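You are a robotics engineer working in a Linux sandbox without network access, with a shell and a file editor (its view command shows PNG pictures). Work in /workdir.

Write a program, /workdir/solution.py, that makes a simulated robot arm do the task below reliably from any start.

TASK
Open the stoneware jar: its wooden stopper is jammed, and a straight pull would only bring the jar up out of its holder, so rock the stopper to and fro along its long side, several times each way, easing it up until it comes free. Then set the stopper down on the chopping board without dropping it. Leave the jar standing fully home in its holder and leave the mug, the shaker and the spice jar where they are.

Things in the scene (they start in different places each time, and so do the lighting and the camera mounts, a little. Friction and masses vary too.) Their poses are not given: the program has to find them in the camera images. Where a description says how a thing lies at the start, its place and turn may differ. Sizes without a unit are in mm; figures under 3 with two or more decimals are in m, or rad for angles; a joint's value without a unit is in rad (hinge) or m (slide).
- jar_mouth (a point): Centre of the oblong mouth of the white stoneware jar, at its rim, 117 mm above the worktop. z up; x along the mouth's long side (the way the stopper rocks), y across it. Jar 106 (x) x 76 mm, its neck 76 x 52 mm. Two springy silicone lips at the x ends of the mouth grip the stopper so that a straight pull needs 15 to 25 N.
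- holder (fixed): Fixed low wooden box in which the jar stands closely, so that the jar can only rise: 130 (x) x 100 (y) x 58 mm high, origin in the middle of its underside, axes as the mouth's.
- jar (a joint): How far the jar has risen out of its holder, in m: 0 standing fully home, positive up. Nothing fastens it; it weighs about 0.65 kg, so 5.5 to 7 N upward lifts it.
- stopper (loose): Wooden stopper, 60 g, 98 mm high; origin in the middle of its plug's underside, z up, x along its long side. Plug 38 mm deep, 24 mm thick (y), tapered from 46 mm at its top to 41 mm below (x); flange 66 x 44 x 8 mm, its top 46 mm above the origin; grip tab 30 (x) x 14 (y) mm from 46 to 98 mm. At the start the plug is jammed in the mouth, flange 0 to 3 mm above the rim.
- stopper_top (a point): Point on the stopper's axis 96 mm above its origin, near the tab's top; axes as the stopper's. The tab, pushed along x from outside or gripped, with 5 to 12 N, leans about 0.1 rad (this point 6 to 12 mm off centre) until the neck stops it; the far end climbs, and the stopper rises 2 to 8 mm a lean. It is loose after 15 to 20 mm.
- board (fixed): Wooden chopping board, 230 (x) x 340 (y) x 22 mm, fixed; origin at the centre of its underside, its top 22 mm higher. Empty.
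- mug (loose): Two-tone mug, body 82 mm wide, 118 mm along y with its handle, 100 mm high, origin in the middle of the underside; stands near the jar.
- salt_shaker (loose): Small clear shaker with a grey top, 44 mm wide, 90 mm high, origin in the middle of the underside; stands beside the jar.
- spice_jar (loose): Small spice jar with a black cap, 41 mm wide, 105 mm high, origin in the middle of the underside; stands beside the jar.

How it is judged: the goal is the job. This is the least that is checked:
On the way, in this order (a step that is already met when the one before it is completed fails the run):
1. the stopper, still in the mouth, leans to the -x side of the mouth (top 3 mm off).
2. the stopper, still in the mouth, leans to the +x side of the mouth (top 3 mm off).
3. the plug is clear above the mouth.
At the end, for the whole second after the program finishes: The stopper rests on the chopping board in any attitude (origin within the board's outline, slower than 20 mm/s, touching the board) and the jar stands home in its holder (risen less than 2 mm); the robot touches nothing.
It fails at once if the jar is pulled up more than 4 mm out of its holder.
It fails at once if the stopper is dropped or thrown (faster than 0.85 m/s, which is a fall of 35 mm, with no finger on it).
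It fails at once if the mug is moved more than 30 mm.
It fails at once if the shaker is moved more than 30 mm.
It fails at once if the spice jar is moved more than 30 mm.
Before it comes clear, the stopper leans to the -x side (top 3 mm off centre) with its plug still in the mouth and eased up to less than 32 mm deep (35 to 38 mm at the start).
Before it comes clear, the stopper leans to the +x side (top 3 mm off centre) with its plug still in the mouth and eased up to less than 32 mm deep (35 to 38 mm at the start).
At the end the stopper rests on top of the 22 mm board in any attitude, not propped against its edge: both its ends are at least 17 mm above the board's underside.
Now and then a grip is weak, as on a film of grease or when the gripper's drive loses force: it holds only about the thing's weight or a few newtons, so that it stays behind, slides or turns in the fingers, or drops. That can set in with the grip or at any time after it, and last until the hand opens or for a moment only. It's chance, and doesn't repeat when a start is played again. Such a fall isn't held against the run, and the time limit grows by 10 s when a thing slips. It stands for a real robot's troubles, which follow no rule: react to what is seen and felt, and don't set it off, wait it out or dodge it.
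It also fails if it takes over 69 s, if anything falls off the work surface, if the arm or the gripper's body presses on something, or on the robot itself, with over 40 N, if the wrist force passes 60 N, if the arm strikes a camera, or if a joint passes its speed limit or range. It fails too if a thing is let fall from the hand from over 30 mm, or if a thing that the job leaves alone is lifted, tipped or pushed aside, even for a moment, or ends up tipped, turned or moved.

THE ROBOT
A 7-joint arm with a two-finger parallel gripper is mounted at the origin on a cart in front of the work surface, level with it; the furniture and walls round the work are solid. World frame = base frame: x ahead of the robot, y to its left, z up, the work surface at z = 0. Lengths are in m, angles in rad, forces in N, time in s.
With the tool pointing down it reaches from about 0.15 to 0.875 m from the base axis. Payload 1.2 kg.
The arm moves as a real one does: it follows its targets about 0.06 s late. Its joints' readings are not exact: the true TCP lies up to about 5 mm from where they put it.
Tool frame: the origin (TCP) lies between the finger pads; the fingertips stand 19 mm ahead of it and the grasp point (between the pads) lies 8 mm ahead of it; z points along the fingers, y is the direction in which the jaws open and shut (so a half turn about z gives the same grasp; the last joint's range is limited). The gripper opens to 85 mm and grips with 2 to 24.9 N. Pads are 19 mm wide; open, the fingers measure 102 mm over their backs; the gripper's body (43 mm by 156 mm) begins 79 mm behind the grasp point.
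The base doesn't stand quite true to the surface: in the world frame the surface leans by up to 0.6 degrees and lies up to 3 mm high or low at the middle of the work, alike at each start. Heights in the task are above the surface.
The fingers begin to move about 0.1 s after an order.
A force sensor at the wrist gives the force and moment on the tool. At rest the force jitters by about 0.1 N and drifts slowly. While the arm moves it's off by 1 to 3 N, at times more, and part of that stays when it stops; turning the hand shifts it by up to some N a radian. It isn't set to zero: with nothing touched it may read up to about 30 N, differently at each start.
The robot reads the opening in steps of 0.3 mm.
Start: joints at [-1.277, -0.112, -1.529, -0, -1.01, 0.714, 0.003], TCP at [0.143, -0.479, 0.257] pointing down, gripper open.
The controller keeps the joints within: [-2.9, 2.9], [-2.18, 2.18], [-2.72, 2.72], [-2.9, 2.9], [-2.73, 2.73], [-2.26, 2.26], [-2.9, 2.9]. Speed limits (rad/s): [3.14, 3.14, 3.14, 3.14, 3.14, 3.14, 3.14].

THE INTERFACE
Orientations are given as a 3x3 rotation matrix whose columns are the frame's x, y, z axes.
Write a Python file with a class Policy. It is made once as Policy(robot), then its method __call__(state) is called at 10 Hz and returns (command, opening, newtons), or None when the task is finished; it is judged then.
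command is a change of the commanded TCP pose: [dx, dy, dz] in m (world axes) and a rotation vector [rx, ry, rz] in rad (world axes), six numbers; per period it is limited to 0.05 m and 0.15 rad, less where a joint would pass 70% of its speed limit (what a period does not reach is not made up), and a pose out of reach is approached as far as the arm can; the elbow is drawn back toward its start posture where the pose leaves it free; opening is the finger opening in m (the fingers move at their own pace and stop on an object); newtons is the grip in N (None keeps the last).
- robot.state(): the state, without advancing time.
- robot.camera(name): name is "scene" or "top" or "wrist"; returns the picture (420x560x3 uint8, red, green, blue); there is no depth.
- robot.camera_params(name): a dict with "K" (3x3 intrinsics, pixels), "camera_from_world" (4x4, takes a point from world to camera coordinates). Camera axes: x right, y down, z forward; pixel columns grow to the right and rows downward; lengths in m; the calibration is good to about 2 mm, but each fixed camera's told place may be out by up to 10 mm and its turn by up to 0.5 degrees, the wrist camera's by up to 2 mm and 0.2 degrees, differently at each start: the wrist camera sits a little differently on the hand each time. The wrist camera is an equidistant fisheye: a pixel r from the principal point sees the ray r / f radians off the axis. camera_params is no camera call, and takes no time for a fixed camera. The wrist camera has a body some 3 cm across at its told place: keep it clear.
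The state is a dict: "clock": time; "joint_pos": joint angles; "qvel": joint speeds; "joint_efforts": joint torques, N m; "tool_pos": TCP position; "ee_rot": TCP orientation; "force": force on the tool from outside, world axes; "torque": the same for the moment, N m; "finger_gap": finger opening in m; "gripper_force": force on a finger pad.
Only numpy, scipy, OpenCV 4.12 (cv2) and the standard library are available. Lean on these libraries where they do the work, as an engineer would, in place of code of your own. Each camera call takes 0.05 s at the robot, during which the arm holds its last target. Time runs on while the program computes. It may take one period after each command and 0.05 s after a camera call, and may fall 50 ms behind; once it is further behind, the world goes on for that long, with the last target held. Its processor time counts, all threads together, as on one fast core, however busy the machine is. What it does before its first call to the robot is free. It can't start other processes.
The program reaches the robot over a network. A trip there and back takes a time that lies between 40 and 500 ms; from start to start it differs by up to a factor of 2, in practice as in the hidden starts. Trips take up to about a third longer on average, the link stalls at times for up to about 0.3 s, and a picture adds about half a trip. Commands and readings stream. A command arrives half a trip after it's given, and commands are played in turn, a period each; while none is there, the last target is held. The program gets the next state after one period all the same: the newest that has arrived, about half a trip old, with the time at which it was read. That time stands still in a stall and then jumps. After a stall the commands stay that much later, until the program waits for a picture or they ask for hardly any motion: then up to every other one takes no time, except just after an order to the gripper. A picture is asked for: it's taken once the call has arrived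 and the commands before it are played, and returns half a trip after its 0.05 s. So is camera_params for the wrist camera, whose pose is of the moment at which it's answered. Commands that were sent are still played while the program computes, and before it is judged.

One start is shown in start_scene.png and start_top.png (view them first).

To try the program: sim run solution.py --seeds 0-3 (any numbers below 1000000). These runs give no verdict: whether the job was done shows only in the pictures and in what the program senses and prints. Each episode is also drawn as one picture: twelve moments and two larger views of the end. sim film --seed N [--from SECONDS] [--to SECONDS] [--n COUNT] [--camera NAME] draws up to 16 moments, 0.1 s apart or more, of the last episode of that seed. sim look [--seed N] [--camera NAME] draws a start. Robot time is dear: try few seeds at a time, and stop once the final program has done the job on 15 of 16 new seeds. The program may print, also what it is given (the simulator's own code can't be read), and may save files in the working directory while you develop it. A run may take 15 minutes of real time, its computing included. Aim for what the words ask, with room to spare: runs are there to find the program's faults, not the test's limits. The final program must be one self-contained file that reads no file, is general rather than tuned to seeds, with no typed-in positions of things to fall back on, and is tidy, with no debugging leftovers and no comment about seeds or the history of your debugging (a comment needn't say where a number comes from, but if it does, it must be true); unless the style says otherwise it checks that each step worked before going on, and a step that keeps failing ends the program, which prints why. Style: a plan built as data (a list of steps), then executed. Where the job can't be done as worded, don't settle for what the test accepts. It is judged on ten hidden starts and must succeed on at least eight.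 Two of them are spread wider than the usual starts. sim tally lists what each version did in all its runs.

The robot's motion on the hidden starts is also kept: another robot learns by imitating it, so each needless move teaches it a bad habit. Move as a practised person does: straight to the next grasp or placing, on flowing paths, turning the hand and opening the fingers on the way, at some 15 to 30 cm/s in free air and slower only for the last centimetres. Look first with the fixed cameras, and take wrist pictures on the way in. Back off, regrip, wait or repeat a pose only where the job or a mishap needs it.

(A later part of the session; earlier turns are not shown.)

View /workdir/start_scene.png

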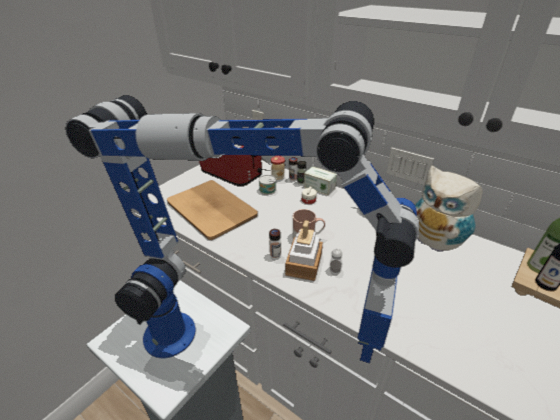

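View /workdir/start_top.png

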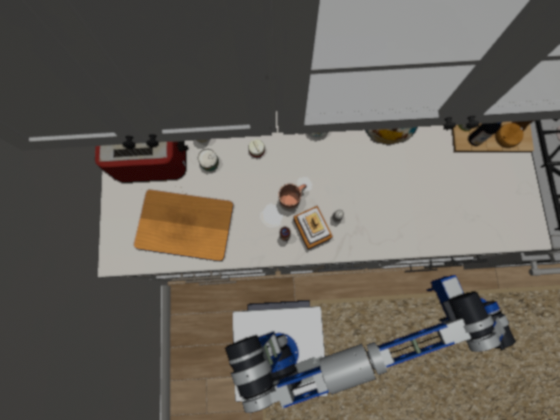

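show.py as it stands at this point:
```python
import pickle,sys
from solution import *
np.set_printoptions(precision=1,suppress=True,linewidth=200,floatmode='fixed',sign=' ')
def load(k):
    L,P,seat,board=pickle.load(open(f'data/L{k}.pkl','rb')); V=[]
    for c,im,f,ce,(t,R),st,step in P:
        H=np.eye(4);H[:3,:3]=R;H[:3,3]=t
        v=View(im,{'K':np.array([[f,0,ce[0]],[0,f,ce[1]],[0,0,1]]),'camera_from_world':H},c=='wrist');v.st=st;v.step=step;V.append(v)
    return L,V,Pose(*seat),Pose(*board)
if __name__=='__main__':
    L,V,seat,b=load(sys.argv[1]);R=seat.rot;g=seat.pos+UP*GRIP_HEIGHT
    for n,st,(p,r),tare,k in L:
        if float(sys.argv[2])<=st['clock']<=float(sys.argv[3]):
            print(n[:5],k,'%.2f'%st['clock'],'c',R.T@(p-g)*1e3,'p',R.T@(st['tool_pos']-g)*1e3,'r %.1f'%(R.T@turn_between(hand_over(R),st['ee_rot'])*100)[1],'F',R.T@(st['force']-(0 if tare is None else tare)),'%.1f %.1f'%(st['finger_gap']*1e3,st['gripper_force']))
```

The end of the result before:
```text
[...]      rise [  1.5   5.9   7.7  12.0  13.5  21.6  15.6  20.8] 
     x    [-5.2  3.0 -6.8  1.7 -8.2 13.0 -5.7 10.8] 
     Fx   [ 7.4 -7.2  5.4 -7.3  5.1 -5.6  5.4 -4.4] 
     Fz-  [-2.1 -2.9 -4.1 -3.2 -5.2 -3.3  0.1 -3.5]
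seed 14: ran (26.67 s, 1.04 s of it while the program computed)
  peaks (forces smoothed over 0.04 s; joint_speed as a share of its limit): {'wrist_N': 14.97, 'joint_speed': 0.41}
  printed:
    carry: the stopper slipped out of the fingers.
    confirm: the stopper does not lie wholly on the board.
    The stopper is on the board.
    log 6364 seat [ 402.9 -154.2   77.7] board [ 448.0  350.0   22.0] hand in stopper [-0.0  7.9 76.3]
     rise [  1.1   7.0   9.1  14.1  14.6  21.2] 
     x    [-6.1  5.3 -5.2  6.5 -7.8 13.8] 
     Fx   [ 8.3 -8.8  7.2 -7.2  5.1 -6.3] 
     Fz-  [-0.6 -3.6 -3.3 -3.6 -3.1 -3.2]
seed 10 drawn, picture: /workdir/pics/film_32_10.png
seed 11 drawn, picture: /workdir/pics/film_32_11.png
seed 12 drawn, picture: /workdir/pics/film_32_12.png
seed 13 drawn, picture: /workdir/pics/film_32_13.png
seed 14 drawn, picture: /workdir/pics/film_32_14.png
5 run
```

```bash
cd /workdir; python3 show.py 21 3.0 8; echo; python3 show.py 6100 3.8 8; echo; python3 show.py 516 9 15;  python3 -c "
from show import *
cv2.imwrite('pics/W.png',np.vstack([np.hstack([cv2.resize(v.image[90:340,170:390],None,fx=1.6,fy=1.6) for v in (load(k)[1]*2)[1:5]]) for k in (21,6100,516)])[...,::-1])"; sim film --seed 14 --from 12 --to 27 --n 16
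```

View /workdir/pics/W.png

View /workdir/pics/film_32_14.png

```text
grip 0 3.00 c [  0.0   0.1  11.1] p [  1.4   0.1  48.0] r -0.1 F [-3.3 14.8  8.1] 49.9 0.0
grip 0 3.10 c [ 0.0  0.0  2.8] p [  0.7   0.0  35.3] r 0.0 F [-3.4 13.9  8.7] 49.9 0.0
grip 0 3.21 c [ 0.0  0.0  0.0] p [  0.4   0.0  22.3] r 0.1 F [-3.2 14.1  8.4] 49.9 0.0
grip 0 3.30 c [ 0.0  0.0  0.0] p [  0.3   0.1  11.7] r 0.1 F [-4.0 14.3  7.9] 49.9 0.0
grip 0 3.41 c [ 0.0  0.0  0.0] p [ 0.1  0.2  2.6] r 0.1 F [-3.1 14.4  8.4] 49.9 0.0
grip 0 3.51 c [ 0.0  0.0  0.0] p [ 0.1  0.2  0.1] r 0.1 F [-3.0 14.3  8.1] 49.9 0.0
grip 0 3.61 c [ 0.0  0.0  0.0] p [ 0.4  0.2  0.1] r 0.0 F [-3.1 14.5  8.3] 46.5 0.0
grip 0 3.71 c [ 0.0  0.0  0.0] p [ 0.4  0.1  0.1] r 0.0 F [-2.9 14.5  8.6] 35.0 0.0
grip 0 3.79 c [ 0.0  0.0  0.0] p [ 0.4  0.3  0.1] r 0.0 F [-2.9 14.5  8.7] 24.3 0.0
rock 0 3.88 c [-4.3  0.0 -0.9] p [ 0.4  0.1  0.1] r 0.0 F [-0.3 -0.7 -1.0] 13.8 24.9
rock 0 4.01 c [-8.3  0.1 -1.6] p [ 0.4  0.1  0.1] r 0.0 F [-0.0  0.0 -0.0] 13.8 24.9
relea 0 4.09 c [-6.3  0.1 -1.2] p [ 0.6  0.1  0.0] r -0.1 F [-0.5  0.1  0.8] 14.1 3.3
relea 0 4.20 c [-1.5  0.1 -0.3] p [-2.2  0.3 -1.4] r -2.9 F [-0.4 -0.5  0.1] 14.1 1.4
relea 0 4.31 c [ 0.6  0.1  0.0] p [-9.9  0.2 -2.0] r -4.2 F [-3.7  0.4  0.3] 14.1 1.4
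relea 0 4.41 c [ 0.6  0.1  0.0] p [-6.5  0.2 -2.1] r -3.9 F [-0.3 -0.8 -0.1] 14.1 1.4
relea 0 4.50 c [ 0.6  0.1  0.0] p [-2.5 -0.0 -1.6] r -1.6 F [-0.6 -0.7  0.1] 14.1 1.4
relea 0 4.60 c [ 0.6  0.1  0.0] p [ 1.0  0.2 -0.8] r -0.5 F [ 0.1 -0.9 -0.2] 14.1 1.4
relea 0 4.70 c [ 0.6  0.1  0.0] p [ 0.3  0.1 -0.3] r -0.1 F [-0.4 -0.8 -0.4] 16.9 0.0
relea 0 4.80 c [ 0.6  0.1  2.6] p [-0.5  0.1  0.0] r 0.2 F [-0.3 -0.3  0.0] 28.2 0.0
relea 0 4.80 c [  0.6   0.1  10.4] p [-0.5  0.1  0.0] r 0.2 F [-0.3 -0.3  0.0] 28.2 0.0
relea 0 4.80 c [  0.6   0.1  23.4] p [-0.5  0.1  0.0] r 0.2 F [-0.3 -0.3  0.0] 28.2 0.0
relea 0 5.11 c [  0.6   0.1  41.5] p [ 0.6  0.3  0.6] r -0.0 F [-0.3 -0.3 -0.2] 49.9 0.0
relea 0 5.21 c [  0.5   0.0  59.6] p [ 0.8  0.3  1.3] r -0.1 F [-0.9 -0.2 -0.4] 49.9 0.0
relea 0 5.30 c [  0.4   0.0  72.6] p [ 0.7  0.4  4.6] r 0.1 F [ 0.3 -0.5 -0.3] 49.9 0.0
relea 0 5.41 c [  0.2   0.0  80.3] p [  0.3   0.5  14.5] r 0.4 F [-0.2  0.5 -1.0] 49.9 0.0
relea 0 5.51 c [  0.0   0.0  82.9] p [  0.8   0.3  30.8] r 0.3 F [ 0.0  0.5 -0.6] 49.9 0.0
grip 0 5.54 c [-0.0  0.1 79.9] p [  0.9   0.3  37.3] r 0.2 F [-0.4 -0.3 -0.8] 49.9 0.0
grip 0 6.33 c [-0.2  0.3 71.1] p [  0.3   0.3  83.5] r 0.0 F [-0.2 -0.1 -0.2] 49.9 0.0
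grip 0 6.39 c [-0.3  0.4 59.2] p [  0.3   0.3  83.5] r 0.0 F [-0.5  0.1 -0.2] 49.9 0.0
grip 0 6.52 c [-0.3  0.5 47.2] p [ 1.7 -0.2 82.2] r -0.5 F [-0.2 -0.1  0.9] 49.9 0.0
grip 0 6.62 c [-0.4  0.6 35.3] p [ 1.7 -0.3 72.5] r -0.5 F [-0.1  0.2  0.1] 49.9 0.0
grip 0 6.72 c [-0.4  0.6 23.4] p [-0.0  0.3 59.3] r 0.2 F [-0.3 -0.0  0.3] 49.9 0.0
grip 0 6.82 c [-0.4  0.7 11.5] p [-0.0  0.4 47.2] r 0.5 F [-0.3 -0.1  0.2] 49.9 0.0
grip 0 6.91 c [-0.4  0.7  2.6] p [-0.2  0.7 35.9] r 0.8 F [-0.4 -0.3  0.2] 49.9 0.0
grip 0 7.02 c [-0.4  0.7 -0.4] p [  0.2   0.6  23.3] r 1.0 F [-0.2  0.0  0.1] 49.9 0.0
grip 0 7.12 c [-0.4  0.7 -0.4] p [-0.0  0.8 10.4] r 1.3 F [ 0.1 -0.1 -0.2] 49.9 0.0
grip 0 7.22 c [-0.4  0.7 -0.4] p [-0.3  0.9  2.0] r 1.6 F [ 0.2 -0.6 -0.4] 49.9 0.0
grip 0 7.32 c [-0.4  0.7 -0.4] p [-0.1  0.9 -0.3] r 1.6 F [-0.1 -0.2  0.1] 49.9 0.0
grip 0 7.42 c [-0.4  0.7 -0.4] p [ 0.4  0.7 -0.3] r 1.4 F [-0.4 -0.3  0.2] 45.7 0.0
grip 0 7.52 c [-0.4  0.7 -0.4] p [ 0.5  0.6 -0.3] r 1.4 F [-0.4 -0.3  0.5] 35.0 0.0
grip 0 7.62 c [-0.4  0.7 -0.4] p [ 0.4  0.7 -0.3] r 1.4 F [-0.5 -0.3  0.1] 20.9 0.0
rock 0 7.72 c [-4.9  0.7 -1.0] p [ 0.3  0.4 -0.3] r 1.4 F [ 0.2 -0.7  0.6] 13.8 24.8
rock 0 7.83 c [-8.9  0.7 -1.7] p [ 0.3  0.4 -0.2] r 1.4 F [ 0.5 -0.4  0.1] 13.8 24.8
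rock 0 7.92 c [-12.3   0.7  -1.9] p [ 0.4  0.4 -0.3] r 0.8 F [ 1.5 -0.9  3.0] 13.8 24.8

grip 0 3.87 c [ 0.0  0.0  0.0] p [ 0.5 -0.8 12.7] r 0.1 F [-0.9 11.4 -3.5] 49.9 0.0
grip 0 3.96 c [ 0.0  0.0  0.0] p [ 0.2 -0.5  4.4] r 0.1 F [-0.7 11.5 -3.0] 49.9 0.0
grip 0 4.06 c [ 0.0  0.0  0.0] p [ 0.0 -0.5  0.5] r 0.2 F [-1.3 11.8 -2.8] 49.9 0.0
grip 0 4.16 c [ 0.0  0.0  0.0] p [ 0.5 -0.6  0.2] r 0.0 F [-1.1 11.4 -2.6] 48.5 0.0
grip 0 4.26 c [ 0.0  0.0  0.0] p [ 0.6 -0.8  0.2] r 0.0 F [-1.0 11.8 -2.9] 38.1 0.0
grip 0 4.36 c [ 0.0  0.0  0.0] p [ 0.5 -0.8  0.2] r 0.0 F [-0.8 11.7 -3.0] 25.4 0.0
rock 0 4.46 c [-4.4 -0.1 -0.8] p [ 0.5 -0.4  0.2] r 0.0 F [-0.3  0.1 -0.5] 13.8 24.9
rock 0 4.56 c [-8.4 -0.2 -1.5] p [ 0.4 -0.4  0.2] r 0.0 F [-0.2 -0.5  0.5] 13.8 24.9
rock 0 4.65 c [-11.7  -0.3  -2.0] p [-0.4 -0.4 -0.1] r -2.2 F [ 0.1 -0.7  0.7] 13.8 14.0
relea 0 4.75 c [-9.0 -0.2 -1.7] p [-6.4 -0.2 -1.4] r -4.3 F [-0.4 -0.5  0.0] 14.1 1.4
relea 0 4.86 c [-6.4 -0.2 -1.4] p [-10.3  -0.2  -2.1] r -6.8 F [ 0.5 -1.1 -0.0] 14.1 1.3
relea 0 4.96 c [-6.4 -0.2 -1.4] p [-10.8  -0.1  -2.8] r -6.3 F [ 0.2 -0.6  0.2] 14.1 1.3
relea 0 5.06 c [-6.4 -0.2 -1.4] p [-8.8 -0.2 -3.0] r -4.4 F [-0.6  0.1 -0.0] 14.1 1.3
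relea 0 5.16 c [-6.4 -0.2 -1.4] p [-6.9  0.2 -2.2] r -4.2 F [-0.6  0.1  0.6] 14.9 0.0
relea 0 5.26 c [-6.4 -0.2  1.3] p [-6.8  1.4 -1.5] r -4.2 F [ 0.1  0.0  0.3] 25.1 0.0
relea 0 5.36 c [-6.4 -0.2  9.3] p [-6.7  1.9 -1.2] r -4.3 F [-0.0 -0.1 -0.1] 37.8 0.0
relea 0 5.45 c [-6.2 -0.2 22.6] p [-6.6  2.0  0.4] r -4.2 F [-0.1 -0.4 -0.5] 47.7 0.0
relea 0 5.57 c [-5.8 -0.2 41.3] p [-6.5  1.4  7.8] r -3.8 F [-0.6  0.0  0.0] 49.9 0.0
relea 0 5.66 c [-4.9 -0.1 60.0] p [-6.6  0.7 18.1] r -3.1 F [-0.4 -0.4 -1.0] 49.9 0.0
relea 0 5.75 c [-3.6 -0.1 73.2] p [-5.9  0.4 33.5] r -2.5 F [-0.3 -0.5 -0.6] 49.9 0.0
relea 0 5.86 c [-1.8 -0.0 81.0] p [-4.4  0.3 54.5] r -1.7 F [ 0.5 -0.7  0.4] 49.9 0.0
relea 0 5.97 c [  0.0   0.0  82.8] p [-2.6  0.2 71.5] r -1.1 F [ 0.5  0.1  0.2] 49.9 0.0
grip 0 6.06 c [-0.4 -0.3 79.9] p [-1.1  0.1 80.2] r -0.6 F [ 0.4 -0.1  0.5] 49.9 0.0
grip 0 6.47 c [-1.2 -1.1 71.0] p [ 0.6 -1.6 83.3] r 0.1 F [ 0.3  0.0  0.0] 49.9 0.0
grip 0 6.58 c [-2.0 -1.8 59.0] p [ 1.4 -1.1 82.7] r -0.2 F [-0.2 -0.3  0.8] 49.9 0.0
grip 0 6.67 c [-2.6 -2.3 47.1] p [ 1.5 -0.9 74.5] r -0.4 F [ 0.0 -0.4  0.4] 49.9 0.0
grip 0 6.77 c [-2.9 -2.6 35.1] p [-0.8 -1.4 64.3] r 0.2 F [ 0.2 -0.2  0.9] 49.9 0.0
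grip 0 6.87 c [-3.2 -2.8 23.1] p [-2.1 -1.6 51.5] r 0.6 F [-0.3 -0.5  0.5] 49.9 0.0
grip 0 6.97 c [-3.3 -2.9 11.1] p [-2.7 -1.8 39.1] r 0.9 F [ 0.5  1.1  0.5] 49.9 0.0
grip 0 7.03 c [-3.3 -2.9  2.2] p [-2.8 -2.0 32.0] r 1.0 F [ 0.1 -0.1  0.2] 49.9 0.0
grip 0 7.17 c [-3.3 -3.0 -0.8] p [-3.0 -2.4 14.7] r 1.3 F [-0.8 -0.6 -0.1] 49.9 0.0
grip 0 7.28 c [-3.3 -3.0 -0.8] p [-3.0 -2.8  4.8] r 1.5 F [-0.3 -0.7  0.0] 49.9 0.0
grip 0 7.37 c [-3.3 -3.0 -0.8] p [-3.1 -2.8  0.0] r 1.6 F [-0.1 -0.4  0.1] 49.9 0.0
grip 0 7.47 c [-3.3 -3.0 -0.8] p [-2.8 -2.8 -0.6] r 1.6 F [ 0.0 -0.3  0.7] 49.1 0.0
grip 0 7.57 c [-3.3 -3.0 -0.8] p [-2.6 -2.8 -0.6] r 1.5 F [ 0.3 -0.3  0.4] 40.0 0.0
grip 0 7.67 c [-3.3 -3.0 -0.8] p [-2.6 -2.8 -0.6] r 1.5 F [ 0.1 -0.4  0.3] 27.4 0.0
grip 0 7.77 c [-3.3 -3.0 -0.8] p [-2.3 -1.3 -0.6] r 1.4 F [-0.1  2.5  1.7] 14.4 1.5
rock 0 7.85 c [-7.7 -3.1 -1.4] p [-2.6 -0.6 -0.5] r 1.4 F [ 0.2 -0.5  1.1] 13.8 24.8
rock 0 7.96 c [-11.8  -3.2  -2.1] p [-2.7 -0.7 -0.6] r 1.4 F [-0.0 -0.6  0.6] 13.8 24.8

rock 4 9.04 c [-11.7   3.6  11.3] p [-8.1  3.4 13.3] r -11.8 F [ 4.6 -0.4  2.6] 13.8 24.9
rock 4 9.12 c [-8.3  3.4 12.8] p [-8.2  3.4 13.4] r -11.8 F [ 5.1 -0.9  3.8] 13.8 24.9
rock 4 9.25 c [-4.3  3.3 14.3] p [-7.8  3.3 13.4] r -10.6 F [ 4.7 -0.8  4.6] 13.8 24.9
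rock 4 9.34 c [-0.0  3.1 15.9] p [-7.8  3.3 13.5] r -8.5 F [ 3.5 -1.0  3.7] 13.8 24.9
rock 5 9.44 c [  4.3   3.0  17.5] p [-7.7  3.1 13.6] r -5.2 F [ 2.2 -0.1  3.8] 13.8 24.9
rock 5 9.53 c [  8.3   2.7  19.0] p [-7.5  3.0 13.6] r -1.8 F [ 1.5 -1.5  3.4] 13.8 24.9
rock 5 9.64 c [ 11.7   2.6  20.0] p [-6.4  2.9 13.8] r 2.2 F [ 0.1 -0.6  1.2] 13.8 24.9
rock 5 9.73 c [ 14.0   2.5  20.9] p [-4.4  2.8 14.2] r 5.4 F [-0.5 -0.4  1.6] 13.8 24.9
rock 5 9.84 c [ 15.3   2.5  21.4] p [-2.1  2.9 15.1] r 8.8 F [-0.8 -0.2  0.2] 13.8 24.9
rock 5 9.94 c [ 15.3   2.5  21.5] p [-0.2  2.8 16.0] r 11.3 F [-3.8  0.2 -1.1] 13.8 24.9
rock 5 10.04 c [ 14.0   2.6  21.4] p [  2.7   2.7  17.1] r 12.5 F [-5.6  0.4 -0.7] 13.8 24.9
rock 5 10.15 c [ 11.7   2.6  20.9] p [  7.0   2.7  18.4] r 12.4 F [-4.5  0.4 -2.3] 13.8 24.9
rock 5 10.23 c [  8.3   2.8  20.3] p [  9.3   2.7  18.9] r 11.7 F [-4.4  0.7 -1.6] 13.8 24.9
rock 5 10.33 c [  4.3   2.8  19.3] p [ 13.0   2.8  21.0] r 9.7 F [-4.1 -0.3 -3.3] 13.8 24.9
rock 5 10.44 c [  0.0   2.9  18.3] p [ 11.9   2.9  21.6] r 7.5 F [-3.5  0.2 -2.6] 13.8 24.9
relea 6 10.54 c [  1.4   3.3  15.7] p [  9.9   3.0  21.6] r 4.7 F [-2.9 -0.2 -1.9] 13.8 24.9
relea 6 11.08 c [  4.1   3.9  10.5] p [  4.7   3.3  20.8] r -1.4 F [ 0.8  0.7 -0.2] 13.8 24.9
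relea 6 11.18 c [ 5.5  4.3  7.9] p [  4.7   3.6  19.8] r -1.4 F [ 1.6 -0.3  0.2] 13.8 24.9
relea 6 11.28 c [ 5.5  4.3  7.9] p [  4.8   4.0  15.6] r -1.4 F [ 1.3  0.6  0.6] 13.8 24.9
relea 6 11.38 c [ 5.5  4.3  7.9] p [  4.8   3.9  13.7] r -1.4 F [-1.4  0.7 10.4] 13.8 24.9
relea 6 11.47 c [ 5.5  4.3  7.9] p [  4.8   3.9  13.5] r -1.4 F [-2.6  0.9 13.3] 13.8 24.9
relea 6 11.58 c [  5.5   4.3  10.3] p [ 5.3  3.7  9.3] r -1.6 F [ 0.4  0.6 -0.5] 22.0 0.0
relea 6 11.62 c [  5.5   4.2  17.4] p [ 3.4  4.0  8.5] r -0.9 F [-0.9  0.4 -0.5] 26.8 0.0
relea 6 11.78 c [  5.4   4.1  29.2] p [ 3.8  3.9  7.9] r -1.0 F [-0.0 -0.1  0.1] 46.5 0.0
relea 6 11.88 c [  5.0   3.9  45.8] p [ 1.9  4.2  9.4] r -0.3 F [-0.2  0.1 -1.1] 49.4 0.0
relea 6 11.98 c [  4.2   3.3  62.3] p [  3.4   4.3  19.3] r -0.3 F [ 0.5 -0.3 -1.2] 49.9 0.0
relea 6 12.08 c [  3.0   2.4  74.0] p [  3.8   4.3  34.4] r -0.1 F [ 0.1 -0.1 -0.9] 49.9 0.0
relea 6 12.18 c [  1.4   1.1  80.8] p [  4.7   3.7  52.6] r -0.3 F [ 0.9  0.4  0.3] 49.9 0.0
relea 6 12.28 c [  0.0   0.0  82.2] p [  5.4   3.2  65.4] r -0.6 F [ 0.3 -0.0 -0.4] 49.9 0.0
grip 6 12.38 c [  0.5   0.0  79.4] p [  3.3   2.9  76.3] r -0.1 F [ 0.2 -0.0  0.0] 49.9 0.0
grip 6 12.86 c [  1.8   0.1  71.2] p [-0.2  0.1 82.6] r 0.2 F [ 0.2 -0.2  0.1] 49.9 0.0
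grip 6 12.97 c [  3.0   0.2  59.8] p [ 0.3 -0.0 82.6] r 0.1 F [-0.3  0.3  0.4] 49.9 0.0
grip 6 13.07 c [  3.7   0.2  48.2] p [ 2.9 -0.8 79.4] r -0.0 F [ 0.6 -0.5  0.8] 49.9 0.0
grip 6 13.17 c [  4.1   0.2  36.7] p [ 5.1 -1.0 68.9] r 0.8 F [ 0.0 -0.4  0.0] 49.9 0.0
grip 6 13.28 c [  4.4   0.2  25.2] p [ 5.1 -0.5 54.4] r 2.7 F [-0.1  0.5 -0.3] 49.9 0.0
grip 6 13.37 c [  4.4   0.3  16.9] p [ 5.2 -0.2 42.9] r 4.0 F [-0.4  0.4  0.3] 49.9 0.0
grip 6 13.47 c [  4.4   0.3  14.1] p [  5.2   0.1  30.8] r 5.4 F [-0.2 -0.2 -1.0] 49.9 0.0
grip 6 13.51 c [  4.4   0.3  14.1] p [  5.2   0.2  25.9] r 5.9 F [-0.1 -0.8 -0.5] 49.9 0.0
grip 6 13.51 c [  4.4   0.3  14.1] p [  5.2   0.2  25.9] r 5.9 F [-0.1 -0.8 -0.5] 49.9 0.0
grip 6 13.77 c [  4.4   0.3  14.1] p [  4.9   0.4  14.3] r 7.3 F [ 0.2  0.3 -0.1] 49.9 0.0
grip 6 13.88 c [  4.4   0.3  14.1] p [  4.9   0.4  14.2] r 7.3 F [ 0.1  0.1 -0.1] 49.9 0.0
grip 6 13.96 c [  4.4   0.3  14.1] p [  4.8   0.4  14.2] r 7.3 F [ 0.0 -0.0 -0.2] 43.7 0.0
grip 6 14.07 c [  4.4   0.3  14.1] p [  4.9   0.3  14.2] r 7.3 F [ 0.0 -0.0 -0.1] 30.7 0.0
grip 6 14.16 c [  4.4   0.3  14.1] p [  4.9   0.7  14.3] r 7.3 F [ 0.4  2.0  0.8] 18.9 0.7
rock 6 14.27 c [-0.3  0.3 13.6] p [  4.9   3.2  14.4] r 7.5 F [ 0.1 -0.2  1.1] 13.8 24.8
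rock 6 14.37 c [-4.6  0.4 13.1] p [  4.9   3.2  14.4] r 7.5 F [ 0.1 -0.1  1.5] 13.8 24.8
rock 6 14.47 c [-8.3  0.6 12.8] p [  4.8   3.0  14.4] r 7.5 F [ 0.5  1.4  1.5] 13.8 24.8
rock 6 14.57 c [-11.0   0.9  12.7] p [  4.2   2.8  14.4] r 5.8 F [ 1.8  2.5  1.5] 13.8 24.8
rock 6 14.67 c [-12.6   1.3  12.7] p [  1.4   2.7  14.5] r 2.0 F [ 2.4  2.6  1.3] 13.8 24.8
rock 6 14.78 c [-12.9   1.6  13.1] p [-1.3  2.7 15.0] r -1.9 F [ 3.2  3.0  1.2] 13.8 24.8
rock 6 14.87 c [-12.0   2.0  13.8] p [-3.0  2.7 15.3] r -4.6 F [ 3.1  3.4  1.1] 13.8 24.8
rock 6 14.97 c [-10.0   2.4  14.7] p [-4.6  2.6 15.5] r -6.8 F [ 5.1  3.3  1.0] 13.8 24.8
picture: /workdir/pics/part_0_14.png
```

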